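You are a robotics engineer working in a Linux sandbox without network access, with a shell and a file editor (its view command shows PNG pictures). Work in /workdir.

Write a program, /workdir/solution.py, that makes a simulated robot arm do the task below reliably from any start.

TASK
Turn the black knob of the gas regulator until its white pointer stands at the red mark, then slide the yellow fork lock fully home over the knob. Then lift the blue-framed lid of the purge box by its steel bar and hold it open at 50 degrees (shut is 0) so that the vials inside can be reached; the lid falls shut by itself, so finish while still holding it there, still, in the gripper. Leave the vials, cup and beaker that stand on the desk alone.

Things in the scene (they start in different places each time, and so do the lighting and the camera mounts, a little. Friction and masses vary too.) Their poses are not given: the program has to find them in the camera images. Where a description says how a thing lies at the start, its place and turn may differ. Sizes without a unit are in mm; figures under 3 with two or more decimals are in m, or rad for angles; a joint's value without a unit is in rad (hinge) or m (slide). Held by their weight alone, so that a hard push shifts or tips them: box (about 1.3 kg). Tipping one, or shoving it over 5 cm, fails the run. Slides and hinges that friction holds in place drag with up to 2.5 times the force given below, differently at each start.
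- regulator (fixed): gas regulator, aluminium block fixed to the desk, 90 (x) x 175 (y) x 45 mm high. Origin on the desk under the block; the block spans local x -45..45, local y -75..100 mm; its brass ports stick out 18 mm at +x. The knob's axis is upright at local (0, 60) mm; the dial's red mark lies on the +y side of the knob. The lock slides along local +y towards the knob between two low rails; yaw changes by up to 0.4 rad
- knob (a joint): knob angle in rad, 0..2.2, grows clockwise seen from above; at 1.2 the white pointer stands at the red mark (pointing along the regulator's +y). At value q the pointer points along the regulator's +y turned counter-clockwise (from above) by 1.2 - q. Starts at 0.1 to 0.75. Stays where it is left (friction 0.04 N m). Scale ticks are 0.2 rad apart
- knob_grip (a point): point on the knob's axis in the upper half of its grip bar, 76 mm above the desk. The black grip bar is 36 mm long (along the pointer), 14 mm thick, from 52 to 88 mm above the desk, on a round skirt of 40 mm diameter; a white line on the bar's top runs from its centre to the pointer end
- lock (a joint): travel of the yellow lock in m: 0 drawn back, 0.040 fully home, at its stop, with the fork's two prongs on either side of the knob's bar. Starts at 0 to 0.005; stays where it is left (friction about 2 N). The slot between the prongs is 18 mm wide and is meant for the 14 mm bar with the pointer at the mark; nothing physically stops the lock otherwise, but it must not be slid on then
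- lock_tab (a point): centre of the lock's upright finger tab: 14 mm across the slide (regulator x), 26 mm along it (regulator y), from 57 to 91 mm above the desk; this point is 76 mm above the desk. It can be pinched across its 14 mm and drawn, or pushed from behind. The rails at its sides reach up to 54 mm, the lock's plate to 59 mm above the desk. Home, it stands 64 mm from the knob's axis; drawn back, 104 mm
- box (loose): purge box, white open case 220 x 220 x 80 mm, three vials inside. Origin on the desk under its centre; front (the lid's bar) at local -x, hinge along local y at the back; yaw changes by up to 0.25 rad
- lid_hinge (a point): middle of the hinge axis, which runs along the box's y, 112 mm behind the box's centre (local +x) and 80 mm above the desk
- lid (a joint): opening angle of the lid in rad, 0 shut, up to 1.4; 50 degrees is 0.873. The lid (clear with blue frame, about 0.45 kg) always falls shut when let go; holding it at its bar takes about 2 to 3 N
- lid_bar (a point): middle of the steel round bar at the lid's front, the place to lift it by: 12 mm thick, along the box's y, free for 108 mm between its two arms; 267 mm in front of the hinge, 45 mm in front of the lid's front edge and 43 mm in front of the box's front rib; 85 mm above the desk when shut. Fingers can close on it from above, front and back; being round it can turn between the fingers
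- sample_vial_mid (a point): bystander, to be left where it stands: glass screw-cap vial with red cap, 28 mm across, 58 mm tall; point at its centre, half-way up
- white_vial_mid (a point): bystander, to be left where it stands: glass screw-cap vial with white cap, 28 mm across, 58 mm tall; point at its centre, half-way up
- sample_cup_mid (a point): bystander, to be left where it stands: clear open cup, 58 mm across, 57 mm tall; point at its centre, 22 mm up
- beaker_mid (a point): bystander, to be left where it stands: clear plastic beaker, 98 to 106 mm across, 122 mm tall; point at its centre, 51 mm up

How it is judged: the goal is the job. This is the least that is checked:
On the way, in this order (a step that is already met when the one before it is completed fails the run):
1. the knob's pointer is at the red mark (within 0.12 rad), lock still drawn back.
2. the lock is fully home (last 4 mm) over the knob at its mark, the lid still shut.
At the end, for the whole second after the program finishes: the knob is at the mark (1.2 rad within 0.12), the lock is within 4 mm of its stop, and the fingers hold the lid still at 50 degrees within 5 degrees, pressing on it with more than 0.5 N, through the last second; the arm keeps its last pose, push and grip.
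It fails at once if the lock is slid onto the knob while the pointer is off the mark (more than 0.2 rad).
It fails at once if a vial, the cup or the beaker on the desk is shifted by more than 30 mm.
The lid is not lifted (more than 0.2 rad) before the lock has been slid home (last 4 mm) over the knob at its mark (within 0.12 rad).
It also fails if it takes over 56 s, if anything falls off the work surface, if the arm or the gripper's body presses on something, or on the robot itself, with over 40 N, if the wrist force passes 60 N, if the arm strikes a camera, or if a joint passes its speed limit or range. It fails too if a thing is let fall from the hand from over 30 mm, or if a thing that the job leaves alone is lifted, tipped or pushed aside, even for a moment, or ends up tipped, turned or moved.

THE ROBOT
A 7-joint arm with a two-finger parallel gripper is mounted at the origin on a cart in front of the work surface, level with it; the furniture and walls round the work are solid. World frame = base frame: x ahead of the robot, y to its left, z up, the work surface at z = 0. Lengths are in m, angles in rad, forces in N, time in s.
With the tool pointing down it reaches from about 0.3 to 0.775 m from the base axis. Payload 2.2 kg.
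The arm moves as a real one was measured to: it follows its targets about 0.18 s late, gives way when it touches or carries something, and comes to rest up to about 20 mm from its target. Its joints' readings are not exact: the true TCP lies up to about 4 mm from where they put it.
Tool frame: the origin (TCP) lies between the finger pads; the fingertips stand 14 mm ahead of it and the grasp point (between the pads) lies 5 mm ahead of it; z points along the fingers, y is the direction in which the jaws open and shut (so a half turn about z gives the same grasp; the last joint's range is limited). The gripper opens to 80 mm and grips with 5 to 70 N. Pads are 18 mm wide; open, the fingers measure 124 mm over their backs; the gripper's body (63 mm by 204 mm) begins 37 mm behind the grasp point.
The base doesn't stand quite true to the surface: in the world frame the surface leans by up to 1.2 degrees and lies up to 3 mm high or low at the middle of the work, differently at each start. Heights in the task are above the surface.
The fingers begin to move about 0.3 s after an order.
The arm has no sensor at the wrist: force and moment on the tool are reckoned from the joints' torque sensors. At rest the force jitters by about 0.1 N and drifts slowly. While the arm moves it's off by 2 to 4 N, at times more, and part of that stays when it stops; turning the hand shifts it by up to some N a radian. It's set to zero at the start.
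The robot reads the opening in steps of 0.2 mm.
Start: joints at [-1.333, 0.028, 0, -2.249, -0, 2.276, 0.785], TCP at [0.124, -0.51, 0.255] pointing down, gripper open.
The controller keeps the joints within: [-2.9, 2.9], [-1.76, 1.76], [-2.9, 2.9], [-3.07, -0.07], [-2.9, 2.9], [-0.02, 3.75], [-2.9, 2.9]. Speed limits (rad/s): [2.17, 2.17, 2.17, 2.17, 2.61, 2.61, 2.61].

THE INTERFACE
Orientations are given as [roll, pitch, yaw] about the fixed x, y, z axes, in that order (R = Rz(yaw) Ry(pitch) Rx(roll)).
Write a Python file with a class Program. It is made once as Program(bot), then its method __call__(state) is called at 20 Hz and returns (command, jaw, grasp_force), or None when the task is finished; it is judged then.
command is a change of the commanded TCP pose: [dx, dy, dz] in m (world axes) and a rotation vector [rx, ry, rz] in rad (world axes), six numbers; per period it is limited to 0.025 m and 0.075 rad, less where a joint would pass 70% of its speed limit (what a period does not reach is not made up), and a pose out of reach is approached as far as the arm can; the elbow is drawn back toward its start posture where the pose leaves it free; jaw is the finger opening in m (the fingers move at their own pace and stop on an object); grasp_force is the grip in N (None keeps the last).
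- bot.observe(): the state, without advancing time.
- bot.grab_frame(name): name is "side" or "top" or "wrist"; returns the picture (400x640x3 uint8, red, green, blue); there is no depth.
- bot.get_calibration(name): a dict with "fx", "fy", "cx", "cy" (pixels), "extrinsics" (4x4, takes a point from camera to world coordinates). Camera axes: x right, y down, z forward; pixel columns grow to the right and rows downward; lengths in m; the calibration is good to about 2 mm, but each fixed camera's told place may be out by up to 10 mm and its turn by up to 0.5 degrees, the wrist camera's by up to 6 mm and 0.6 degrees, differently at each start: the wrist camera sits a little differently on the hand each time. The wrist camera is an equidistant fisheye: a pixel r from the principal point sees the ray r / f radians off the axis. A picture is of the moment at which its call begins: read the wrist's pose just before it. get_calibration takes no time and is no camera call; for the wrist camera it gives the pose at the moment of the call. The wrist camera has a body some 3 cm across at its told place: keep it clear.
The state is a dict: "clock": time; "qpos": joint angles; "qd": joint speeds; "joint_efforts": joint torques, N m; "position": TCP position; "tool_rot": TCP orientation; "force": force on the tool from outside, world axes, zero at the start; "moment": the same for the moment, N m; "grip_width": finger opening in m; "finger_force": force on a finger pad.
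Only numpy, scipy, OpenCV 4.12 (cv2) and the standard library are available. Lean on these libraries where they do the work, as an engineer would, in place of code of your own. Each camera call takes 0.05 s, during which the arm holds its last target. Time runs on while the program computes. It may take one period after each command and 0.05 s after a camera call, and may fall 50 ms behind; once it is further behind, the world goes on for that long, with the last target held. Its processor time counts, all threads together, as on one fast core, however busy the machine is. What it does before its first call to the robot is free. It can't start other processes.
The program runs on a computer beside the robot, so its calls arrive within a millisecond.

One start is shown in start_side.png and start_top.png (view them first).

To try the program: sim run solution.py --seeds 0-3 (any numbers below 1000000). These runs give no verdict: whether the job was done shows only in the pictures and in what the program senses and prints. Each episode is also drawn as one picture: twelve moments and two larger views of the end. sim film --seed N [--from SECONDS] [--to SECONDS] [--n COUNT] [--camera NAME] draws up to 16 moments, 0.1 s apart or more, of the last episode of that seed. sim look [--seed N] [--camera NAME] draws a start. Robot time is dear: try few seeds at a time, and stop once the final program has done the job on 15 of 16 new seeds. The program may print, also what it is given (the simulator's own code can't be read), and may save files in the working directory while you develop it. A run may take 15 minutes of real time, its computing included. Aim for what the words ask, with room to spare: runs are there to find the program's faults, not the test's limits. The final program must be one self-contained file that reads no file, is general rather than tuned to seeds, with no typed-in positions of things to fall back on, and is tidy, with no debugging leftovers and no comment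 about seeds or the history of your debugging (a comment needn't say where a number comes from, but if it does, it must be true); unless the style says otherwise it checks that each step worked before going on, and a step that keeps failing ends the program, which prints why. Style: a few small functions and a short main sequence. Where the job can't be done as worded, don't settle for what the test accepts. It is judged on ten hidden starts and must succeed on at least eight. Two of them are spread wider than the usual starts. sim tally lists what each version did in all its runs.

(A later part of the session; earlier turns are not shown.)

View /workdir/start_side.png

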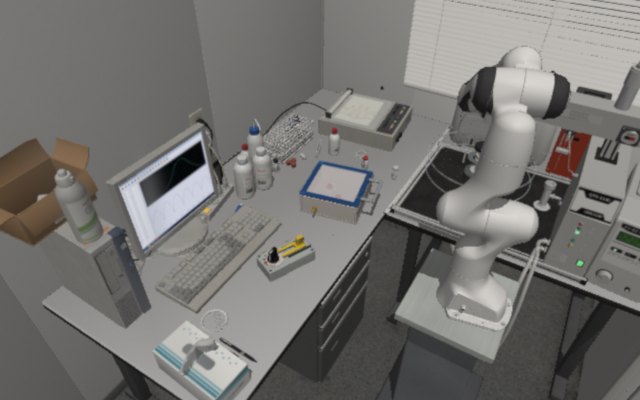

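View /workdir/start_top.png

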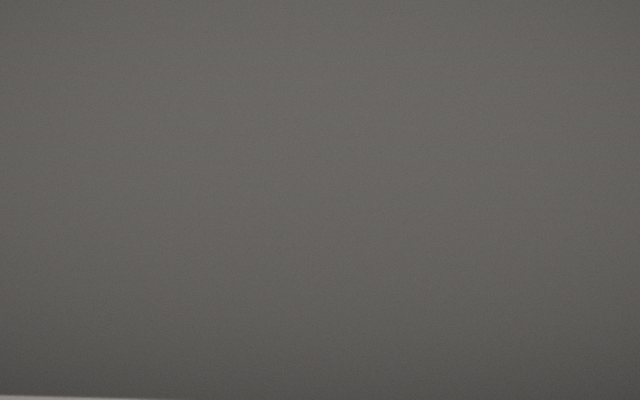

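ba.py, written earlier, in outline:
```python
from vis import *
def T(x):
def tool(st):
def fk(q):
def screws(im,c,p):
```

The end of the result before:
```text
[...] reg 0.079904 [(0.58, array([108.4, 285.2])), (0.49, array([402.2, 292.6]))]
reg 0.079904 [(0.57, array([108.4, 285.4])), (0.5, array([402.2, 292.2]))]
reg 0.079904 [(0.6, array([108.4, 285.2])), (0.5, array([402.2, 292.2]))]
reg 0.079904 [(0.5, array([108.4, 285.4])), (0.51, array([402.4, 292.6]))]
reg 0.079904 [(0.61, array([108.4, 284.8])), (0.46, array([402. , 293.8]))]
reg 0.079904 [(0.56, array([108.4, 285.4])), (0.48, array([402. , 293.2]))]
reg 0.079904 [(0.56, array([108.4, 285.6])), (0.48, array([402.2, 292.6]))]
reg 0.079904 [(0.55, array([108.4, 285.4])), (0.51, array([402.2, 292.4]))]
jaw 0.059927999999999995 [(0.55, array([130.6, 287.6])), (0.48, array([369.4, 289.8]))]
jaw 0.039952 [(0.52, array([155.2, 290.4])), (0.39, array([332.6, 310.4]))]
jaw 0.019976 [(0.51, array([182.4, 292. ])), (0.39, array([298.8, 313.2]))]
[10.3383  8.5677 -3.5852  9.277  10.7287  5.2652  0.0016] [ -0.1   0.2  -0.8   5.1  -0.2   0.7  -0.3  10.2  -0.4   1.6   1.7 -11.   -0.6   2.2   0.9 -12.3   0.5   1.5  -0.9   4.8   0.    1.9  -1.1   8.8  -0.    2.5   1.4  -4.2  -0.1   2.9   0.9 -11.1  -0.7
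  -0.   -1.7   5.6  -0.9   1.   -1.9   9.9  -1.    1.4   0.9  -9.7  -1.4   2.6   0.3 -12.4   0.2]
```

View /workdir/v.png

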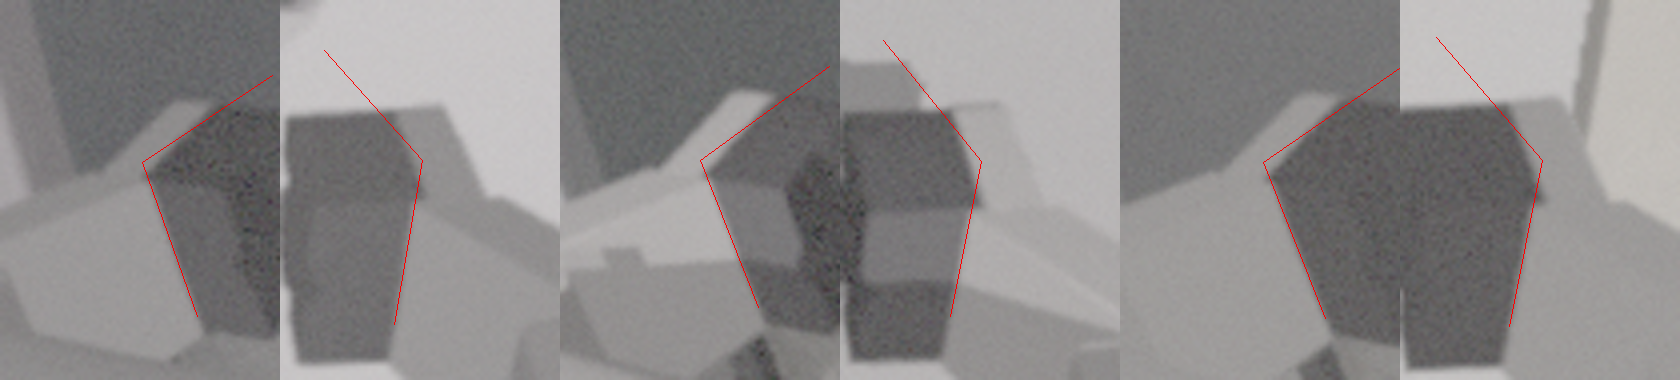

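```bash
cd /workdir; cat > ba4.py <<'E'
from ba import *
from scipy.optimize import minimize
from scipy.ndimage import map_coordinates as mc
HE,FT,X,P0=pickle.load(open('d/ba.pkl','rb'))
F=[]
for k,f in enumerate(sorted(glob.glob('d/p2*'))):
    fr,log=pickle.load(open(f,'rb')); y=X[3+19*k:3+19*k+19]; H=T(np.r_[y[:3],0,0,0])@HE@T(np.r_[0,0,0,y[3:6]])
    for n,(t,im,c,st) in enumerate(fr[1:]):
        if t=='jaw' or n in(0,5,12): F.append((k,H,c,st['grip_width'],cv2.GaussianBlur(np.log(im.mean(2)+10),(0,0),.8),im,n))
def pts(g,w):
    a=np.array([g[0],g[1],.013]); b=np.array([g[0],g[2],g[3]]); a2=np.array([g[0],g[4],g[3]]); e=np.array([-g[0],g[4],g[3]])
    P=np.vstack([np.linspace(a,b,14)[1:-1],np.linspace(a2,e,20)[1:-2]])+[0,w/2,0]
    return np.vstack([P,P*[1,-1,1]])
def score(x):
    x=x*1e-3;s=0
    for k,H,c,w,L,im,n in F:
        P=pts(x,w); H2=T([0,0,0,0,0,x[5+k]])@H; d=np.sign(P[:,1:2])*[0,.0004,0]
        s+=(mc(L,proj(c,P+d,H2)[:,::-1].T,order=1)-mc(L,proj(c,P-d,H2)[:,::-1].T,order=1)).mean()
    return -s/len(F)
best=min((minimize(score,[9,t1,9,z,8.5,0,0,0],method='Nelder-Mead',options=dict(maxfev=1200,initial_simplex=np.array([9,t1,9,z,8.5,0,0,0])+np.vstack([np.zeros(8),np.diag([1,1,1,1,1,5,5,5])]))) for t1 in (6,8) for z in (-4,-6)),key=lambda r:r.fun)
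print(best.x,best.fun); x=best.x*1e-3; tiles=[]
for k,H,c,w,L,im,n in F:
    if n in (5,14):
        tl=cv2.resize((255*(im[250:360,90:430,::-1]/255.)**.5).astype('u1'),None,fx=3,fy=3,interpolation=cv2.INTER_CUBIC)
        for p in proj(c,pts(x,w),T([0,0,0,0,0,x[5+k]])@H): cv2.circle(tl,tuple(((p-[90,250])*3+1).round().astype(int)),1,(0,0,255),-1)
        tiles.append(tl)
cv2.imwrite('v.png',np.vstack([np.hstack(tiles[i:i+2]) for i in (0,2,4)]))
# lid
FTi=np.linalg.inv(FT)
for k,f in enumerate(sorted(glob.glob('d/p2*'))):
    fr,log=pickle.load(open(f,'rb')); y=X[3+19*k:3+19*k+19]; H=T(np.r_[y[:3],0,0,0])@HE@T(np.r_[0,0,0,y[3:6]])
    O=T(np.r_[P0[k][:3],0,0,P0[k][3]])@T(y[6:12]); tiles=[]; 
    for t,im,c,st in fr:
        if t=='box':
            E=fk(st['qpos']+y[12:])@FT@H
            # desk frame: regulator plane
            D=np.eye(4); n=O[:3,2]; D[:3,:3]=Ro.from_rotvec(np.cross([0,0,1],n)).as_matrix(); D[:3,3]=O[:3,3]-D[:3,:3]@np.r_[O[:2,3],0]
            for z in (.08,.09):
              o,L=ortho(im,c,np.zeros(4),z,(.3,.8),(-.55,.1),.0005,E=np.linalg.inv(D)@E)
              m=cv2.inRange(cv2.cvtColor(o,cv2.COLOR_RGB2HSV),(100,90,20),(120,255,255))
              r=cv2.minAreaRect(np.argwhere(big(m)).astype('f4')); print(k,z,np.array(r[0])/2,np.array(r[1])/2,r[2])
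E
python3 ba4.py
```

View /workdir/v.png

```text
[ 7.923   9.4372  9.4128 -3.621   8.0278  3.7538 -5.5683  4.2795] -0.40535403452293794
0 0.08 [456.9055 268.6131] [221.4976  52.0893] 81.00875091552734
0 0.09 [454.3535 268.812 ] [213.6422  50.4658] 81.11934661865234
0 0.08 [370.5467 286.2937] [227.1547 226.4477] 80.96051788330078
0 0.09 [372.4011 284.5368] [219.0047 218.6894] 80.97767639160156
0 0.08 [370.8822 289.0812] [228.883  225.9875] 80.96051788330078
0 0.09 [372.9447 283.2217] [219.5517 216.8631] 80.9465560913086
0 0.08 [373.3484 286.6018] [228.0031 226.4082] 80.71390533447266
0 0.09 [372.1776 285.144 ] [219.2918 217.8583] 80.71390533447266
1 0.08 [192.5392 223.1398] [164.0085 228.2041] 43.55587387084961
1 0.09 [194.3801 224.0246] [158.1651 220.2736] 43.546104431152344
1 0.08 [213.536  245.7784] [225.0945 228.3002] 43.40625762939453
1 0.09 [216.0515 244.3237] [217.3221 220.4626] 43.369239807128906
1 0.08 [212.954  248.7134] [226.4807 230.3223] 43.31822204589844
1 0.09 [215.9924 243.4572] [217.4207 221.0824] 43.341129302978516
1 0.08 [221.4149 250.6307] [210.3534 227.8967] 43.33546447753906
1 0.09 [221.1161 249.5848] [202.2011 219.5041] 43.42525100708008
2 0.08 [312.7339 264.4744] [128.4024 227.4785] 29.111806869506836
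2 0.09 [313.9184 265.3255] [123.6025 219.0254] 29.15691566467285
2 0.08 [353.2583 289.5455] [225.3049 226.9576] 29.4501953125
2 0.09 [354.4788 288.3274] [217.1699 218.8682] 29.50865364074707
2 0.08 [354.0258 291.527 ] [225.8975 229.0053] 29.081928253173828
2 0.09 [355.2029 286.3349] [216.5968 219.7049] 29.05460548400879
2 0.08 [355.774  287.9155] [225.3865 227.7866] 29.170299530029297
2 0.09 [353.8374 287.1061] [216.7977 219.1363] 29.190309524536133
```

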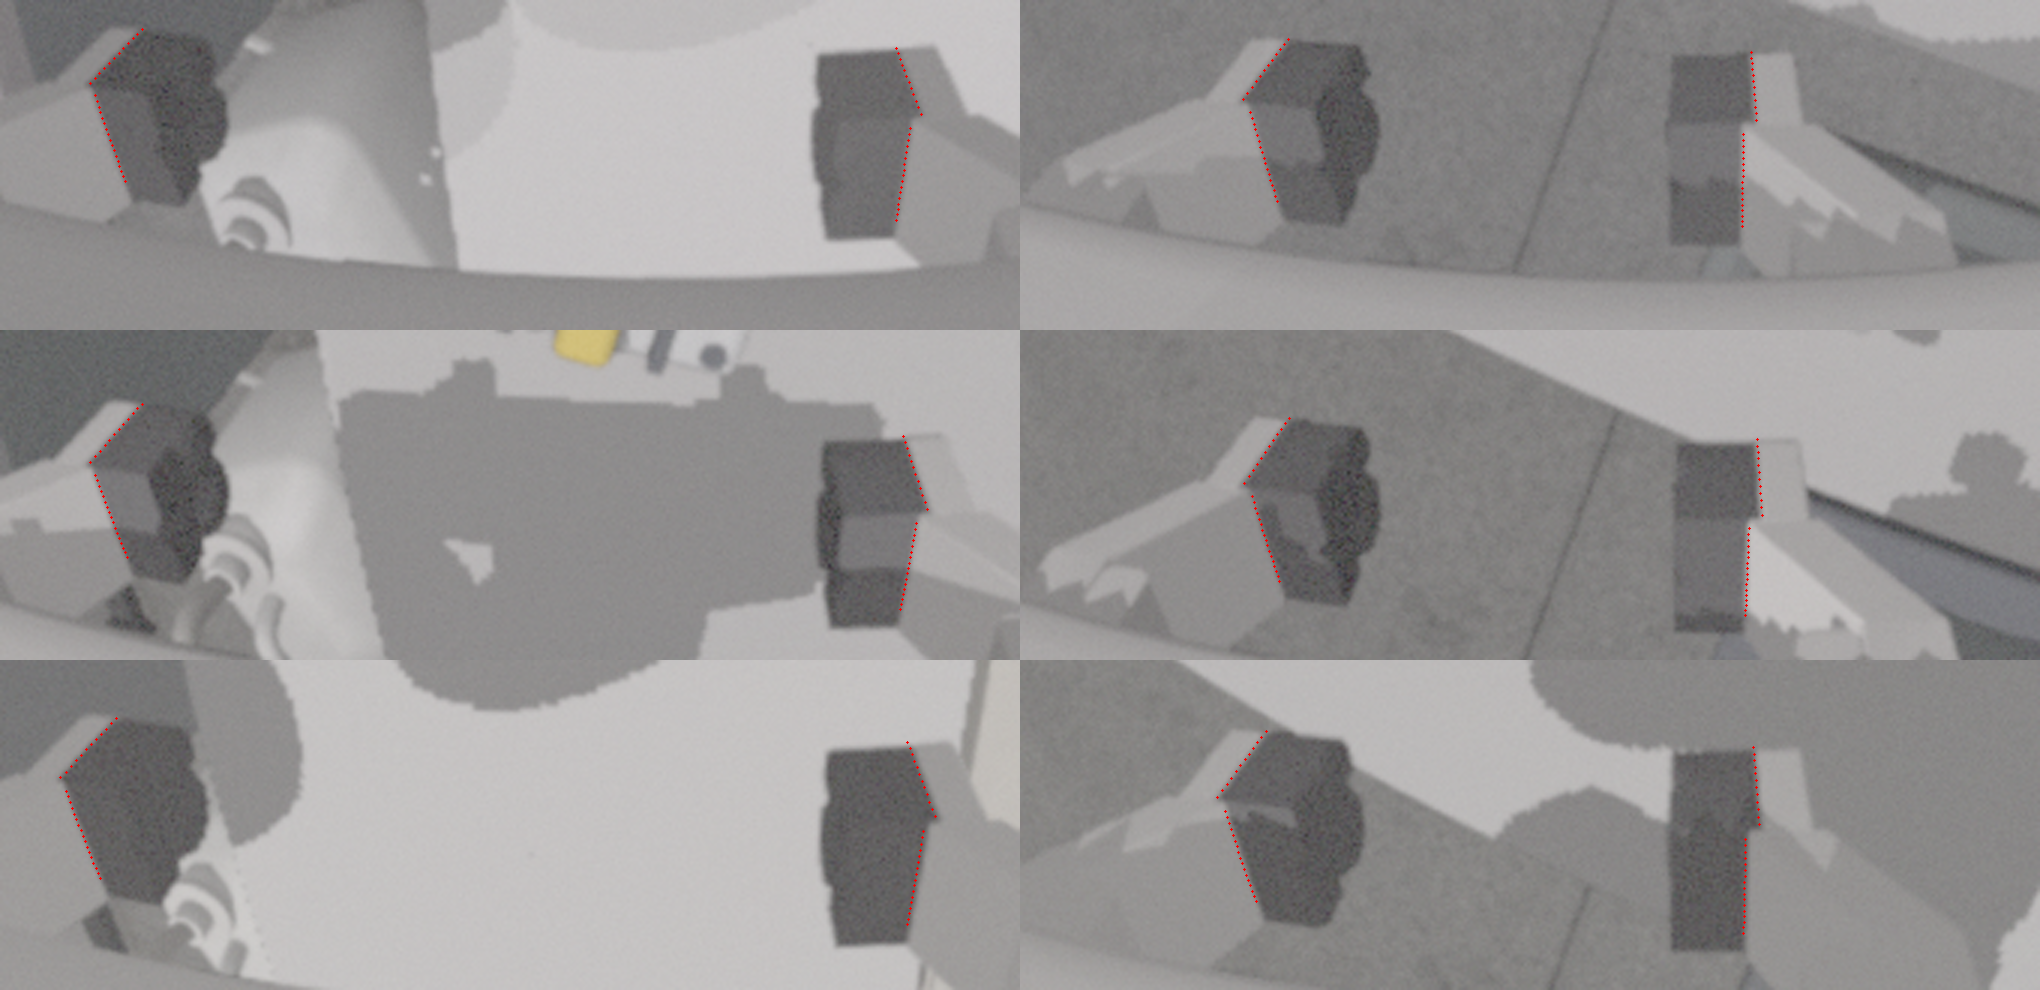

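```bash
cd /workdir; cat > solution.py <<'E'
"""Set the regulator's knob, slide its lock home, then hold the purge box's lid open.

The side camera finds both things roughly; the wrist camera measures them from above.
Frames are 4x4 matrices, a hand pose is (x, y, z, yaw) with the tool pointing down.
"""
from collections import deque

import cv2
import numpy as np
from scipy.optimize import least_squares, minimize
from scipy.spatial.transform import Rotation

# Regulator, in its own frame (m).
SCREWS = np.array([[x, y, 0.045] for x in (-0.037, 0.037) for y in (-0.067, 0.092)])
MARK_Y, KNOB_Y, KNOB_TOP = 0.088, 0.060, 0.088
TAB_Y, PRONG_TIP_Y = -0.044, 0.034          # with the lock drawn back
PRONG_X, LOCK_TOP, LOCK_HOME = 0.0135, 0.059, 0.040
PINCH_Z, PINCH_WIDTH = 0.082, 0.014         # TCP height on, and thickness of, knob and tab

# Purge box, in its own frame (m, rad).
LID_HALF, LID_TOP, LID_ARM_Y = 0.110, 0.088, 0.060
HINGE, BAR, BAR_WIDTH = np.array([0.112, 0, 0.080]), np.array([-0.155, 0, 0.085]), 0.012
LID_OPEN = np.radians(50)

# Robot (m, rad, s).
PERIOD, LAG_PERIODS = 0.05, 4
WRIST_ZEROS = np.array([0.025, -0.004, -0.049])   # true minus read angle of joints 5 to 7
GRASP_AHEAD, JAW_CLEAR, HOVER = 0.005, 0.038, 0.040
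ALL_AXES, TURNS_ONLY = np.ones(6), np.array([0, 0, 0, 1, 1, 1])

# HSV ranges; red is taken with the red and blue channels swapped, so its hue does not wrap.
YELLOW = (19, 120, 40), (36, 255, 255)
BLUE = (100, 100, 20), (122, 255, 255)
RED = (112, 110, 35), (128, 255, 255)


class StepFailed(Exception):
    pass


def require(condition, reason):
    if not condition:
        raise StepFailed(reason)


# ---------------------------------------------------------------- geometry

def frame(position=(0, 0, 0), rotvec=(0, 0, 0)):
    matrix = np.eye(4)
    matrix[:3, :3], matrix[:3, 3] = Rotation.from_rotvec(rotvec).as_matrix(), position
    return matrix


def level_frame(x, y, z, yaw):
    return frame((x, y, z), (0, 0, yaw))


def apply(matrix, points):
    return np.asarray(points) @ matrix[:3, :3].T + matrix[:3, 3]


def yaw_of(matrix):
    return np.arctan2(matrix[1, 0], matrix[0, 0])


def hand_pose(thing, point, turn=0.0):
    """Hand pose at a point of a thing, the jaws along the thing's x axis turned by `turn`."""
    return np.append(apply(thing, point), yaw_of(thing) + np.pi / 2 + turn)


def read_tool(state):
    return frame(state["position"], Rotation.from_euler("xyz", state["tool_rot"]).as_rotvec())


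def true_tool(state):
    """Tool frame, corrected for the zero errors of the wrist joints."""
    def wrist(q5, q6, q7):
        quarter = (np.pi / 2, 0, 0)
        return (level_frame(0, 0, 0, q5) @ frame(rotvec=quarter) @ level_frame(0, 0, 0, q6)
                @ frame((0.088, 0, 0), quarter) @ level_frame(0, 0, 0.2056, q7 - np.pi / 4))
    angles = state["qpos"][4:]
    return read_tool(state) @ np.linalg.inv(wrist(*angles)) @ wrist(*(angles + WRIST_ZEROS))


# ---------------------------------------------------------------- vision

class View:
    """A picture and the pose of the camera that took it."""

    def __init__(self, image, calibration, pose, fisheye):
        self.image, self.pose, self.fisheye = image, pose, fisheye
        self.focal = np.array([calibration["fx"], calibration["fy"]])
        self.centre = np.array([calibration["cx"], calibration["cy"]])

    def project(self, points):
        local = apply(np.linalg.inv(self.pose), points)
        sideways, depth = local[..., :2], local[..., 2:]
        if not self.fisheye:
            return sideways / depth * self.focal + self.centre
        radius = np.linalg.norm(sideways, axis=-1, keepdims=True) + 1e-12
        return sideways / radius * np.arctan2(radius, depth) * self.focal + self.centre

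    def sample(self, image, points):
        """Values of `image` at a two-dimensional array of points."""
        return cv2.remap(image, self.project(points).astype(np.float32), None, cv2.INTER_LINEAR)

    def plan(self, thing, centre, half, step):
        """Rectified picture of a level patch of a thing's frame, and its pixels' points there."""
        x, y = np.meshgrid(*(np.arange(-h, h + step / 2, step) for h in np.broadcast_to(half, 2)))
        points = np.dstack([x, y, np.zeros_like(x)]) + centre
        return self.sample(self.image, apply(thing, points)), points


def log_grey(image, blur):
    """Log brightness, in which an edge is about as strong in shadow as in light."""
    return cv2.GaussianBlur(np.log(image.mean(axis=2, dtype=np.float32) + 10), (0, 0), blur)


def colour_mask(image, colour):
    order = cv2.COLOR_BGR2HSV if colour is RED else cv2.COLOR_RGB2HSV
    return cv2.inRange(cv2.cvtColor(image, order), *colour)


def largest_blob(mask, name, gap=1):
    """The biggest patch of a mask, parts up to `gap` pixels apart counting as one."""
    joined = cv2.dilate(mask, np.ones((gap, gap), np.uint8))
    count, labels, stats, _ = cv2.connectedComponentsWithStats(joined)
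    require(count > 1, f"cannot see the {name}")
    return (labels == 1 + stats[1:, cv2.CC_STAT_AREA].argmax()) & (mask > 0)


def find_mount_shift(view, opening):
    """Error of the wrist camera's told place, from the black pads' edges against the fingers.

    `view` is posed in the tool frame.
    """
    edge = np.vstack([np.linspace((0.0079, 0.0094, 0.0117), (0.0079, 0.0094, -0.0023), 8),
                      np.linspace((0.0071, 0.0080, -0.0036), (-0.0062, 0.0080, -0.0036), 10)])
    edge[:, 1] += opening / 2
    edge = np.vstack([edge, edge * (1, -1, 1)])
    outward = np.sign(edge) * (0, 1, 0)
    grey = log_grey(view.image, 0.8)

    def contrast(shifts, reach):
        points = edge - np.reshape(shifts, (-1, 1, 3))
        rise = view.sample(grey, points + reach * outward) - view.sample(grey, points - reach * outward)
        return np.minimum(rise, 0.6).mean(axis=1)

    grid = np.mgrid[-8:9, -8:9, -8:9].reshape(3, -1).T * 0.001
    start = grid[contrast(grid, 0.0009).argmax()]
    best = minimize(lambda shift: -contrast(shift, 0.0004)[0], start, method="Nelder-Mead",
                    options={"initial_simplex": start + 0.0007 * np.eye(4, 3), "xatol": 5e-5})
    require(-best.fun > 0.15, "cannot see the finger pads")
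    return best.x


def survey(view):
    """Rough frames of the lock and of the box (up to a quarter turn) within the arm's reach."""
    def patch(colour, height, name):
        image, points = view.plan(np.eye(4), (0.53, 0, height), (0.27, 0.6), 0.003)
        return points[largest_blob(colour_mask(image, colour), name, gap=9)][:, :2]

    lock = patch(YELLOW, LOCK_TOP, "yellow lock").mean(axis=0)
    centre, size, angle = cv2.minAreaRect(patch(BLUE, LID_TOP, "blue lid").astype(np.float32))
    require(min(size) > LID_HALF, "the blue thing seen is too small to be the lid")
    bearing = np.arctan2(centre[1], centre[0])
    yaw = bearing + (np.radians(angle) - bearing + np.pi / 4) % (np.pi / 2) - np.pi / 4
    return level_frame(*lock, 0, 0), level_frame(*centre, 0, yaw)


def find_screw(view, regulator, screw):
    """Pixel of the dark screw head near its expected place, and how well it matches."""
    image, points = view.plan(regulator, screw, 0.018, 0.0004)
    disc = np.clip(np.hypot(*np.mgrid[-14:15, -14:15]) - 8.5, 0, 1).astype(np.float32)
    match = cv2.matchTemplate(log_grey(image, 0.5), disc, cv2.TM_CCOEFF_NORMED)
    _, score, _, (column, row) = cv2.minMaxLoc(match)
    return view.project(apply(regulator, points[row + 14, column + 14])), score


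def find_regulator(view, rough):
    """Frame of the regulator: first from the lock and the red mark, then from its screws."""
    image, points = view.plan(rough, (0, 0.02, 0.050), 0.13, 0.001)
    lock = points[largest_blob(colour_mask(image, YELLOW), "yellow lock")].mean(axis=0)
    red = colour_mask(image, RED)
    mark = points[largest_blob(red, "red mark")].mean(axis=0)
    turn = np.arctan2(lock[0] - mark[0], mark[1] - lock[1])
    guess = rough @ level_frame(*mark[:2], 0, turn) @ frame((0, -MARK_Y, 0))

    pixels, scores = map(np.array, zip(*(find_screw(view, guess, screw) for screw in SCREWS)))
    for count in (4, 3):
        used = np.argsort(-scores)[:count]
        fit = least_squares(
            lambda x: (view.project(apply(guess @ level_frame(*x), SCREWS)) - pixels)[used].ravel(),
            np.zeros(4))
        if scores[used].min() > 0.6 and np.abs(fit.fun).max() < 1.5:
            return guess @ level_frame(*fit.x)
    raise StepFailed("cannot see the regulator's screws")


def pointer_angle(view, regulator):
    """Angle of the knob's white line from the red mark, counter-clockwise from above."""
    grey = log_grey(view.image, 1.0)
    along = np.linspace(0.003, 0.015, 9)

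    def ridge(lines):
        angle, offset = np.reshape(lines, (-1, 2)).T[..., None]

        def brightness(across):
            x = across * np.cos(angle) - along * np.sin(angle)
            y = across * np.sin(angle) + along * np.cos(angle) + KNOB_Y
            return view.sample(grey, apply(regulator, np.dstack([x, y, np.full_like(x, KNOB_TOP)])))
        return (brightness(offset) - np.maximum(brightness(offset - 0.004), brightness(offset + 0.004))).mean(axis=1)

    grid = np.mgrid[-1.1:1.4:0.04, -0.003:0.0031:0.0005].reshape(2, -1).T
    start = grid[ridge(grid).argmax()]
    best = minimize(lambda line: -ridge(line)[0], start, method="Nelder-Mead",
                    options={"initial_simplex": start + np.eye(3, 2) * (0.04, 0.0005), "xatol": 1e-3})
    require(-best.fun > 0.3, "cannot see the knob's white line")
    return best.x[0]


def lock_travel(view, regulator):
    """How far the lock has slid, from the tips of its prongs."""
    tips = []
    for x in (-PRONG_X, PRONG_X):
        image, points = view.plan(regulator, (x, 0.04, LOCK_TOP), (0.002, 0.045), 0.00025)
        prong = largest_blob(colour_mask(image, YELLOW), "lock's prongs", gap=5)
        tips.append(points[prong.mean(axis=1) > 0.5, 0, 1].max(initial=-1))
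    return max(tips) - PRONG_TIP_Y


def find_box(view, rough):
    """Frame of the box, from the outline of its shut lid seen from above."""
    image, points = view.plan(rough, (0, 0, LID_TOP), 0.18, 0.0008)
    blue = largest_blob(colour_mask(image, BLUE), "blue lid", gap=25)
    contours, _ = cv2.findContours(blue.astype(np.uint8), cv2.RETR_EXTERNAL, cv2.CHAIN_APPROX_NONE)
    columns, rows = np.vstack(contours)[::4, 0].T
    outline = points[rows, columns]
    centre, _, angle = cv2.minAreaRect(outline[:, :2].astype(np.float32))
    box = rough @ level_frame(*centre, 0, (np.radians(angle) + np.pi / 4) % (np.pi / 2) - np.pi / 4)
    outline = apply(rough, outline)

    def misfit(x, seen):
        to_lid = np.linalg.inv(box @ frame((0, 0, LID_TOP)) @ frame(x[:3], x[3:]))
        eye, seen = apply(to_lid, view.pose[:3, 3]), apply(to_lid, seen)
        on_lid = eye + (seen - eye) * eye[2] / (eye[2] - seen[:, 2:])
        return np.abs(on_lid[:, :2]).max(axis=1) - LID_HALF

    outline = outline[misfit(np.zeros(6), outline) > -0.010]
    fit = least_squares(misfit, np.zeros(6), args=(outline,), loss="cauchy", f_scale=0.0006)
    require(np.sum(np.abs(fit.fun) < 0.001) > 170, "the blue outline does not fit the lid")
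    box = box @ frame((0, 0, LID_TOP)) @ frame(fit.x[:3], fit.x[3:]) @ frame((0, 0, -LID_TOP))

    def blue_under_arms(candidate):
        return sum(colour_mask(view.plan(candidate, (0.007 - LID_HALF, y, LID_TOP), 0.003, 0.001)[0], BLUE).mean()
                   for y in (-LID_ARM_Y, LID_ARM_Y))

    # The front is the side where the bar's two steel arms cover the blue frame.
    return min((box @ level_frame(0, 0, 0, turn) for turn in (0, np.pi / 2, -np.pi / 2)), key=blue_under_arms)


# ---------------------------------------------------------------- motion

class Arm:
    """Servo and cameras. Its motions are generators that yield one command a period."""

    def __init__(self, bot):
        self.bot, self.state = bot, bot.observe()
        self.jaw, self.grip = 0.08, 20.0
        self.targets = deque([self.pose()], maxlen=LAG_PERIODS + 1)
        self.last_error = np.zeros(6)
        self.mount = np.linalg.inv(read_tool(self.state)) @ bot.get_calibration("wrist")["extrinsics"]

    def calibrate_mount(self):
        view = View(self.bot.grab_frame("wrist"), self.bot.get_calibration("wrist"), self.mount, True)
        self.mount = frame(find_mount_shift(view, self.state["grip_width"])) @ self.mount

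    def side_view(self):
        calibration = self.bot.get_calibration("side")
        return View(self.bot.grab_frame("side"), calibration, calibration["extrinsics"], False)

    def wrist_view(self):
        pose = true_tool(self.bot.observe()) @ self.mount
        return View(self.bot.grab_frame("wrist"), self.bot.get_calibration("wrist"), pose, True)

    def pose(self):
        tool = true_tool(self.state)
        return np.append(tool[:3, 3], (yaw_of(tool) + np.pi / 2) % (2 * np.pi) - np.pi / 2)

    def error(self, target):
        tool = true_tool(self.state)
        wanted = Rotation.from_euler("xyz", (np.pi, 0, target[3]))
        turn = (wanted * Rotation.from_matrix(tool[:3, :3]).inv()).as_rotvec()
        return np.append(target[:3] - tool[:3, 3], turn)

    def command(self, target, axes):
        """One period: the target's own step, plus PI feedback on `axes` against joint friction."""
        step = np.insert(target - self.targets[-1], 3, (0, 0))
        self.targets.append(target)
        error = self.error(self.targets[0])
        feedback = 0.7 * (error - self.last_error) + 0.22 * error
        self.last_error = error
        return step + feedback * axes, self.jaw, self.grip

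    def follow(self, path, duration, axes=ALL_AXES, force_limit=np.inf):
        """Ease along path(0..1), giving up if the force on the tool rises by over `force_limit`."""
        force = self.state["force"]
        for share in np.linspace(0, 1, int(duration / PERIOD) + 2)[1:]:
            require(np.linalg.norm(self.state["force"] - force) < force_limit, "the hand met an obstacle")
            yield self.command(path(share * share * (3 - 2 * share)), axes)

    def move(self, goal, speed=0.25, **options):
        start = self.targets[-1]
        duration = max(0.5, np.linalg.norm((goal - start)[:3]) / speed, abs(goal[3] - start[3]) / 0.8)
        yield from self.follow(lambda share: start + share * (goal - start), duration, **options)

    def settle(self, tolerance=0.0015, timeout=1.5, axes=ALL_AXES):
        """Servo until the hand has stayed near its target for a moment, or time is up."""
        near = 0
        for _ in range(int(timeout / PERIOD)):
            yield self.command(self.targets[-1], axes)
            error = self.error(self.targets[-1]) * axes
            close = np.linalg.norm(error[:3]) < tolerance and abs(error[5]) < 8 * tolerance
            near = near + 1 if close else 0
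            if near == LAG_PERIODS:
                return

    def wait(self, duration):
        yield from self.follow(lambda _: self.targets[-1], duration, axes=0)

    def grasp(self, pose, width, grip, name):
        """Come down on a thing from above and close the fingers on it."""
        yield from self.move(pose + (0, 0, HOVER, 0), speed=0.15)
        yield from self.settle(tolerance=0.004)
        yield from self.move(pose, speed=0.045, force_limit=15)
        yield from self.settle()
        self.jaw, self.grip = 0.0, grip
        yield from self.wait(0.9)
        self.require_grip(width, name)

    def require_grip(self, width, name):
        require(abs(self.state["grip_width"] - width) < 0.004 and self.state["finger_force"] > 2,
                f"the fingers do not hold the {name} (opening {self.state['grip_width'] * 1000:.1f} mm)")

    def release(self):
        self.jaw = JAW_CLEAR
        yield from self.wait(0.6)
        yield from self.move(self.targets[-1] + (0, 0, HOVER, 0), speed=0.08)

    def look(self, pose):
        yield from self.move(pose)
        yield from self.settle(tolerance=0.006)
        return self.wrist_view()


# ---------------------------------------------------------------- the job

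def inspect_regulator(arm, regulator):
    """Look down on the regulator; returns its frame, the pointer's angle and the lock's travel."""
    view = yield from arm.look(hand_pose(regulator, (-0.025, -0.028, 0.205)))
    regulator = find_regulator(view, regulator)
    return regulator, pointer_angle(view, regulator), lock_travel(view, regulator)


def turn_knob(arm, regulator, angle):
    grip_point = (0, KNOB_Y, PINCH_Z)
    yield from arm.grasp(hand_pose(regulator, grip_point, angle), PINCH_WIDTH, 30, "knob")
    yield from arm.move(hand_pose(regulator, grip_point), axes=TURNS_ONLY, force_limit=30)
    yield from arm.settle(tolerance=0.001, axes=TURNS_ONLY)
    yield from arm.release()


def slide_lock(arm, regulator, travel):
    yield from arm.grasp(hand_pose(regulator, (0, TAB_Y + travel, PINCH_Z)), PINCH_WIDTH, 20, "lock's tab")
    past_stop = hand_pose(regulator, (0, TAB_Y + LOCK_HOME + 0.002, PINCH_Z))
    yield from arm.move(past_stop, speed=0.03, force_limit=30)
    yield from arm.settle(tolerance=0.0005, timeout=0.6)
    yield from arm.release()


def open_lid(arm, box):
    def bar_at(angle):
        return apply(box, HINGE + Rotation.from_euler("y", angle).apply(BAR - HINGE))

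    yield from arm.grasp(hand_pose(box, BAR + (0, 0, GRASP_AHEAD)), BAR_WIDTH, 20, "lid's bar")
    start = arm.targets[-1]
    yield from arm.follow(lambda share: start + np.append(bar_at(share * LID_OPEN) - bar_at(0), 0),
                          4.0, force_limit=25)
    yield from arm.settle(tolerance=0.003)
    yield from arm.wait(1.0)
    arm.require_grip(BAR_WIDTH, "lid's bar")
    require(np.linalg.norm(arm.error(arm.targets[-1])[:3]) < 0.012, "the lid did not reach 50 degrees")


def job(arm):
    regulator, box = survey(arm.side_view())
    arm.calibrate_mount()
    arm.jaw = JAW_CLEAR
    yield from arm.move(np.array([0.36, -0.36, 0.32, -0.3]))
    view = yield from arm.look(hand_pose(regulator, (-0.025, -0.028, 0.24)))
    regulator, angle, travel = yield from inspect_regulator(arm, find_regulator(view, regulator))

    for attempt in range(4):
        if abs(angle) < 0.05:
            break
        require(attempt < 3, f"the pointer stays {angle:.2f} rad off the mark")
        yield from turn_knob(arm, regulator, angle)
        regulator, angle, travel = yield from inspect_regulator(arm, regulator)

    for attempt in range(3):
        if travel > LOCK_HOME - 0.002:
            break
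        require(attempt < 2, f"the lock stops at {travel * 1000:.0f} mm")
        yield from slide_lock(arm, regulator, travel)
        regulator, angle, travel = yield from inspect_regulator(arm, regulator)
        require(abs(angle) < 0.1, f"the lock turned the pointer {angle:.2f} rad off the mark")

    view = yield from arm.look(hand_pose(box, (-0.045, -0.04, 0.29)))
    yield from open_lid(arm, find_box(view, box))


class Program:
    def __init__(self, bot):
        self.arm = Arm(bot)
        self.steps = job(self.arm)

    def __call__(self, state):
        self.arm.state = state
        try:
            return next(self.steps, None)
        except StepFailed as reason:
            print(f"Stopped: {reason}")
            return None
E
cat > off.py <<'E'
import pickle,glob,time,numpy as np
from solution import *
np.set_printoptions(precision=4,suppress=True,linewidth=200)
def p4(M): return np.r_[M[:3,3],yaw_of(M)]
def mount(im,c,st):
    H=np.linalg.inv(read_tool(st))@c['extrinsics']; s=find_mount_shift(View(im,c,H,True),st['grip_width']); return s,frame(s)@H
for f in sorted(glob.glob('d/start*')):
    d=pickle.load(open(f,'rb')); t=time.process_time()
    a,b=survey(View(*d['side'],d['side'][1]['extrinsics'],False)); t1=time.process_time()
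    print(p4(a),p4(b),mount(*d['wrist'],d['st'])[0]*1e3,t1-t,time.process_time()-t1)
for f in sorted(glob.glob('d/p2*')):
    fr,log=pickle.load(open(f,'rb')); print(f)
    a,b=survey(View(fr[0][1],fr[0][2],fr[0][2]['extrinsics'],False)); print(p4(a),p4(b))
    s,H=mount(*fr[1][1:]); print(s*1e3)
    for t,im,c,st in fr[2:14]:
        v=View(im,c,true_tool(st)@H,True); t0=time.process_time()
        try:
            if t=='box': B=find_box(v,b); print(t,p4(B),B[:2,2],apply(B,BAR),end=' ')
            else: R=find_regulator(v,a); print(t,p4(R),'%.3f %.4f'%(pointer_angle(v,R),lock_travel(v,R)),end=' ')
        except StepFailed as e: print(e,end=' ')
        print('t=%.2f'%(time.process_time()-t0),mount(im,c,st)[0]*1e3)
E
python3 off.py
```

```text
[0.5571 0.2754 0.     0.    ] [ 0.5712 -0.1966  0.      0.343 ] [2.4263 3.2529 1.4483] 0.012333753999999919 0.03150653200000009
[0.4958 0.2371 0.     0.    ] [ 0.5502 -0.3055  0.     -0.7509] [ 4.4994 -1.4366 -0.3976] 0.010633506999999986 0.03493173199999999
[0.5575 0.2623 0.     0.    ] [ 0.5879 -0.2045  0.     -0.5256] [-0.5678 -1.1006  3.0101] 0.00914181600000008 0.03236585199999997
[0.4867 0.2861 0.     0.    ] [ 0.6118 -0.1573  0.      0.19  ] [ 3.2094 -2.9555  2.5352] 0.010043176000000043 0.029169234000000044
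[0.4528 0.1924 0.     0.    ] [ 0.5784 -0.1644  0.      0.1651] [-0.7015 -0.8597 -4.2861] 0.008553713000000074 0.030539890999999986
[0.4911 0.2037 0.     0.    ] [ 0.5274 -0.1847  0.      0.1594] [-4.2224 -2.1526 -2.4606] 0.009937514000000092 0.03028013099999982
[0.5343 0.2393 0.     0.    ] [ 0.561  -0.1095  0.      0.4366] [-0.0598 -2.7095  4.8501] 0.008675535999999928 0.03010129100000003
[0.5449 0.1724 0.     0.    ] [ 0.5767 -0.2591  0.     -0.5922] [0.1347 1.0545 1.5064] 0.009781596000000059 0.02810782199999995
d/p2_0.453_0.214.pkl
[0.4528 0.1924 0.     0.    ] [ 0.5784 -0.1644  0.      0.1651]
[-0.6862 -0.8625 -4.2465]
box [ 0.5825 -0.1768 -0.0024  0.1661] [ 0.0128 -0.0001] [ 0.4307 -0.2025  0.0845] t=0.03 [-0.9434 -0.9173 -4.0844]
box [ 0.5834 -0.1784 -0.0007  0.1655] [ 0.0143 -0.005 ] [ 0.4318 -0.2043  0.0863] t=0.03 [-0.8917 -0.9355 -4.1212]
box [ 0.5844 -0.1785 -0.0007  0.167 ] [ 0.0072 -0.0022] [ 0.4321 -0.2044  0.0853] t=0.02 [-0.8826 -0.9522 -4.1195]
box [ 0.5837 -0.1777 -0.0011  0.1641] [0.0083 0.0122] [ 0.4315 -0.2019  0.0854] t=0.03 [-0.9896 -0.9305 -4.1197]
reg [0.4554 0.2097 0.0032 0.0232] 0.662 0.0000 t=0.02 [-0.8748 -0.9415 -4.1092]
reg [0.4553 0.2096 0.0026 0.0224] 0.663 0.0000 t=0.02 [-0.8326 -0.9441 -4.1551]
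reg [0.4551 0.2095 0.0036 0.0219] 0.684 0.0000 t=0.02 [-0.9212 -0.9233 -4.0925]
cannot see the red mark t=0.01 [-0.9918 -0.9364 -4.1348]
reg [0.4552 0.2096 0.0042 0.0201] 0.694 0.0018 t=0.02 [-0.9337 -0.9445 -4.1644]
reg [0.4562 0.2092 0.0027 0.0241] 0.658 -0.0002 t=0.02 [-0.9304 -0.9221 -4.1477]
reg [0.455  0.2106 0.0029 0.0203] 0.654 -0.0005 t=0.02 [-0.8894 -0.9093 -4.1261]
cannot see the red mark t=0.01 [-0.8781 -0.9176 -4.1011]
d/p2_0.495_0.260.pkl
[0.4958 0.2371 0.     0.    ] [ 0.5502 -0.3055  0.     -0.7509]
[ 4.4473 -1.3943 -0.4201]
box [ 0.5442 -0.3358 -0.0081 -0.7562] [-0.0129  0.0091] [ 0.4304 -0.2287  0.0745] t=0.02 [ 4.3089 -1.4344 -0.3339]
box [ 0.5462 -0.3349 -0.0082 -0.7617] [-0.0234 -0.0087] [ 0.4321 -0.2287  0.0751] t=0.03 [ 4.2529 -1.4324 -0.3746]
box [ 0.5461 -0.3349 -0.0076 -0.7633] [-0.0117 -0.0047] [ 0.4331 -0.2282  0.0766] t=0.02 [ 4.1854 -1.4893 -0.3688]
box [ 0.5451 -0.3353 -0.0078 -0.7664] [-0.0076 -0.0007] [ 0.4328 -0.2279  0.0765] t=0.02 [ 4.2144 -1.432  -0.218 ]
reg [ 0.4896  0.247   0.0028 -0.2615] 0.934 0.0010 t=0.02 [ 4.2165 -1.4279 -0.3485]
reg [ 0.4898  0.247   0.0034 -0.2652] 0.936 0.0000 t=0.02 [ 4.2208 -1.4778 -0.3616]
reg [ 0.4893  0.2468  0.0029 -0.2588] 0.931 0.0013 t=0.02 [ 4.3089 -1.4233 -0.2691]
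reg [ 0.4897  0.247   0.004  -0.2604] 0.913 -0.0002 t=0.02 [ 4.1882 -1.4576 -0.3726]
reg [ 0.4897  0.2459  0.0026 -0.2603] 0.925 0.0030 t=0.02 [ 4.2171 -1.4212 -0.4358]
reg [ 0.4896  0.2479  0.0032 -0.2628] 0.929 0.0003 t=0.02 [ 4.3641 -1.4429 -0.335 ]
reg [ 0.4889  0.246   0.0036 -0.2598] 0.953 0.0005 t=0.02 [ 4.2181 -1.4357 -0.3659]
reg [ 0.4887  0.2461  0.0037 -0.2631] 0.931 -0.0002 t=0.02 [ 4.3022 -1.3739 -0.3642]
d/p2_0.555_0.283.pkl
[0.5575 0.2623 0.     0.    ] [ 0.5879 -0.2045  0.     -0.5256]
[-0.6274 -1.1068  3.0293]
box [ 0.5847 -0.1949 -0.0071 -0.5054] [-0.0124  0.011 ] [ 0.448  -0.1189  0.0753] t=0.02 [-0.6343 -1.1617  3.1311]
box [ 0.5863 -0.1978 -0.0078 -0.5128] [-0.0239  0.0065] [ 0.4492 -0.1212  0.0735] t=0.02 [-0.6146 -1.1445  3.1034]
box [ 0.5875 -0.1975 -0.008  -0.51  ] [-0.0327  0.007 ] [ 0.4495 -0.1213  0.072 ] t=0.03 [-0.7399 -1.1656  3.1585]
box [ 0.5846 -0.1963 -0.0064 -0.5089] [-0.006   0.0104] [ 0.4488 -0.1199  0.0769] t=0.03 [-0.7279 -1.1447  3.1016]
reg [ 0.5399  0.2876 -0.001   0.5153] 0.947 0.0015 t=0.02 [-0.654  -1.145   3.0998]
reg [ 0.5401  0.2873 -0.0014  0.5132] 0.956 0.0025 t=0.02 [-0.6343 -1.1704  3.1501]
reg [ 0.5397  0.2877 -0.0002  0.5156] 1.001 0.0010 t=0.02 [-0.6335 -1.1518  3.1342]
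cannot see the red mark t=0.01 [-0.7132 -1.1724  3.1345]
reg [ 0.54    0.2868 -0.0009  0.5117] 0.966 0.0035 t=0.02 [-0.6934 -1.1564  3.0796]
reg [ 0.5412  0.2871 -0.0013  0.5155] 0.911 0.0018 t=0.02 [-0.6795 -1.1507  3.1162]
reg [ 0.5391  0.2888 -0.001   0.5207] 0.969 0.0010 t=0.02 [-0.6537 -1.1656  3.1628]
cannot see the red mark t=0.01 [-0.641  -1.167   3.1608]
```

```bash
cd /workdir; python3 - <<'E'
s=open('solution.py').read()
a=s.index('def find_regulator'); b=s.index('    pixels, scores')
s=s[:a]+'''def orient_regulator(view, rough):
    """Approximate frame of the regulator, from the yellow lock and the red mark."""
    image, points = view.plan(rough, (0, 0.02, 0.050), 0.13, 0.001)
    lock = points[largest_blob(colour_mask(image, YELLOW), "yellow lock")].mean(axis=0)
    mark = points[largest_blob(colour_mask(image, RED), "red mark")].mean(axis=0)
    turn = np.arctan2(lock[0] - mark[0], mark[1] - lock[1])
    return rough @ level_frame(*mark[:2], 0, turn) @ frame((0, -MARK_Y, 0))


def find_regulator(view, guess):
    """Exact frame of the regulator, from its four corner screws or the best three."""
'''+s[b:]
s=s.replace("(-0.025, -0.028, 0.24)","(-0.025, 0, 0.26)").replace("inspect_regulator(arm, find_regulator(view, regulator))","inspect_regulator(arm, orient_regulator(view, regulator))")
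s=s.replace("(-0.045, -0.04, 0.29)","(-0.055, -0.03, 0.33)")
open('solution.py','w').write(s)
E
cat > tail.py <<'E'

import pickle
np.set_printoptions(precision=4,suppress=True,linewidth=200)
G={'log':[],'views':[]}
def _wrap(name):
    f=globals()[name]
    def g(*a):
        r=f(*a)
        if isinstance(r,np.ndarray) and r.shape==(4,4): o=np.r_[r[:3,3],yaw_of(r),r[:2,2]]
        else: o=np.round(r,4)
        G[name]=r
        print('%.2f'%G.get('t',0),name,o); return r
    globals()[name]=g
for n in ('find_mount_shift','find_regulator','pointer_angle','lock_travel','find_box'): _wrap(n)
def _wg(name):
    f=getattr(Arm,name)
    def g(s,*a,**k):
        t=s.state['clock']; f0=s.state['force']
        r=yield from f(s,*a,**k)
        G.setdefault('ev',[]).append('%.2f %s %.2f err %s w %.1f F %s'%(s.state['clock'],name,s.state['clock']-t,np.round(s.error(s.targets[-1])*1e3,1),s.state['grip_width']*1e3,np.round(s.state['force']-f0,1)))
        return r
    setattr(Arm,name,g)
for n in ('follow','settle'): _wg(n)
_wv=Arm.wrist_view
def wv(s):
    v=_wv(s); G['views'].append((v.image,v.pose,v.focal,v.centre)); return v
Arm.wrist_view=wv
_P=Program
class Program(_P):
    def __call__(s,st):
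        if 'side0' not in G: G['side0']=(s.arm.bot.grab_frame('side'),s.arm.bot.get_calibration('side'))
        G['t']=st['clock']
        r=super().__call__(st)
        G['log'].append((st,s.arm.targets[-1],s.arm.error(s.arm.targets[0]),r))
        if r is None:
            s.arm.wrist_view(); G['side1']=s.arm.bot.grab_frame('side')
            key='%.4f'%G['side0'][1]['extrinsics'][0,3]; print('end',st['clock'],'key',key,'w',st['grip_width'],'qd',abs(st['qd']).max())
            pickle.dump(G,open('d/r_%s.pkl'%key,'wb'))
        return r
E
cat > dev.sh <<'E'
cat solution.py tail.py > dev.py; sim run dev.py --seeds $1
E
cat > ev.py <<'E'
import pickle,sys
print('\n'.join(pickle.load(open('d/r_%s.pkl'%sys.argv[1],'rb'))['ev']))
E
sh dev.sh 1; for f in d/r_*; do k=${f#d/r_}; python3 ev.py ${k%.pkl}; done
```

```text
seed 1: ran (38.71 s, 0.06 s of it while the program computed)
  peaks (forces smoothed over 0.04 s; joint_speed as a share of its limit): {'wrist_N': 15.1, 'joint_speed': 0.46}
  printed:
    0.00 find_mount_shift [0.0024 0.0033 0.0014]
    6.81 find_regulator [ 0.5585  0.3002 -0.0008  0.088   0.      0.    ]
    6.81 pointer_angle 0.7563
    6.81 lock_travel -0.0002
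    17.46 find_regulator [ 0.5587  0.3003 -0.0008  0.0889  0.      0.    ]
    17.46 pointer_angle 0.0006
    17.46 lock_travel -0.0002
    27.91 find_regulator [ 0.5587  0.3001 -0.0008  0.0888  0.      0.    ]
    27.91 pointer_angle -0.0001
    27.91 lock_travel 0.0378
    37.26 find_regulator [ 0.5587  0.3003 -0.0008  0.0886  0.      0.    ]
    37.26 pointer_angle -0.0008
    37.26 lock_travel 0.0378
    Stopped: the lock stops at 38 mm
    end 37.2583 key -0.0784 w 0.037909 qd 0.03372695970573173
seed 1 drawn, picture: /workdir/pics/film_14_1.png
1 run
1.51 follow 1.51 err [ 9.8 -1.1  2.7  5.6  1.  28. ] w 37.9 F [2.2 5.4 0.5]
4.16 follow 2.65 err [ 0.2  3.4 -0.8 -4.5 -2.8  8.9] w 37.9 F [-7.3  5.2 -1.1]
5.01 settle 0.85 err [ 0.1 -3.2 -1.9  3.8 -1.1 -2.3] w 37.9 F [ 0.7 -0.6  1. ]
5.61 follow 0.60 err [  6.   -2.6 -18.9  -5.1   2.8  24.1] w 37.9 F [-2.5  1.   1.6]
6.81 settle 1.20 err [ 1.6 -2.6  2.5  1.2 -1.3 -2.3] w 37.9 F [ 2.5 -1.  -1.6]
7.81 follow 1.00 err [-1.4  4.4  7.  -2.5 -7.8 51.2] w 37.9 F [-2.3 -3.   0.6]
8.81 settle 1.00 err [-0.1 -1.9 -3.2  0.7  0.9 -7.4] w 37.9 F [-1.2 -0.1 -0.4]
9.71 follow 0.90 err [ 4.5  1.5  2.   3.6 -2.5  6.9] w 37.9 F [0.3 1.4 1.3]
11.21 settle 1.50 err [-1.8  0.5  1.2  0.2  0.5  1.1] w 37.9 F [ 1.  -1.  -1.4]
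12.16 follow 0.95 err [-1.  -0.8  1.4 -0.1  0.3  0.6] w 13.8 F [ 5.6  2.2 -1.9]
13.11 follow 0.95 err [ -1.3  -0.8   1.2  -3.1   0.1 -52.3] w 13.8 F [ 1.3  3.9 -2.6]
14.26 settle 1.15 err [-1.2 -0.9  1.3 -0.2 -0.5  3.3] w 13.8 F [ 0.3 -0.3  2.6]
14.86 follow 0.60 err [  2.1  -0.8   2.5   5.9 -14.   -5.7] w 36.8 F [-4.7 -2.4  2.2]
15.41 follow 0.55 err [-2.6 -1.9  8.6 -2.3 -3.6 -8.7] w 37.9 F [-0.7 -0.4 -2.5]
15.96 follow 0.55 err [-13.3 -22.3  29.    4.4  -0.7  14.9] w 37.9 F [-0.8  1.  -0.7]
17.46 settle 1.50 err [ 2.1  0.9  5.3  0.4 -0.8 -2.5] w 37.9 F [-0.6 -0.4  2.2]
18.11 follow 0.65 err [ 10.1   1.6 -15.4   8.5   3.6  19.7] w 37.9 F [ 1.4 -1.5  1.5]
19.41 settle 1.30 err [-2.7 -2.2 -1.1 -7.  12.6 -5. ] w 37.9 F [ 0.8 -1.3 -2.4]
20.31 follow 0.90 err [ 1.9  1.9  3.4  3.3 -2.1 -2.3] w 37.9 F [-1.2  1.3 -0.1]
21.76 settle 1.45 err [-1.2 -0.7 -0.3 -0.5  0.4  0.1] w 37.9 F [ 0.7 -1.7  0.6]
22.71 follow 0.95 err [-0.7 -0.3  0.1 -1.3 -1.1  1.3] w 14.1 F [ 5.3  2.7 -4.5]
24.16 follow 1.45 err [-1.1  4.6 -0.  -1.4  0.   2. ] w 14.1 F [ 4.7 -5.9 -0.6]
24.71 settle 0.55 err [-1.   3.4 -0.   3.3 -1.4  2.2] w 14.1 F [ 0.4 -5.1  0.7]
25.31 follow 0.60 err [ 12.9 -21.8  -0.6  -2.6  -7.7 -15.6] w 36.8 F [-9.8 11.4  6.2]
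25.86 follow 0.55 err [-4.1  3.4  9.7 -0.3 -2.1 19.3] w 37.9 F [-0.  -0.5 -3.1]
26.41 follow 0.55 err [-11.   -8.   30.5   2.7  -8.3   2.6] w 37.9 F [-0.8 -1.8 -2. ]
27.91 settle 1.50 err [ 1.2  1.4  4.2  1.1 -0.9  0.1] w 37.9 F [-0.9  2.   3.5]
28.56 follow 0.65 err [  9.3   7.1 -18.1   1.    1.7   1.4] w 37.9 F [-0.3 -1.2  0.9]
30.06 settle 1.50 err [-1.4 -0.2 -1.1  2.3  0.2  2.7] w 37.9 F [ 0.6  0.1 -0.4]
30.96 follow 0.90 err [ 3.1  1.7  2.6  5.  -2.5  1.6] w 37.9 F [1.5 0.9 0.4]
32.01 settle 1.05 err [-0.6 -0.4  0.2 -0.3  1.4  2. ] w 37.9 F [-1.7 -0.2 -0.4]
32.96 follow 0.95 err [-0.9  0.   0.3 -0.7  1.3  1. ] w 14.1 F [2.3 1.2 0.6]
33.51 follow 0.55 err [-1.3  4.1  0.3 -0.9  1.3  0.8] w 14.1 F [ 0.7 -2.5 -0. ]
34.06 settle 0.55 err [-1.2  3.8  0.2 -0.3 -0.2  0.4] w 14.1 F [ 2.  -3.6 -1.8]
34.66 follow 0.60 err [  7.7 -10.9   0.5  -3.7  -7.9 -24.1] w 36.8 F [-4.6  4.   2.4]
35.21 follow 0.55 err [-4.  -0.2 13.1  0.1 -2.8 -2.9] w 37.9 F [ 0.   1.5 -1.6]
35.76 follow 0.55 err [ -7.6 -11.4  31.9   4.1  -9.    7. ] w 37.9 F [-0.5 -0.1 -1.4]
37.26 settle 1.50 err [ 1.9 -0.1  4.3 -1.6 -2.6  0.8] w 37.9 F [ 0.  -2.   1.4]
```

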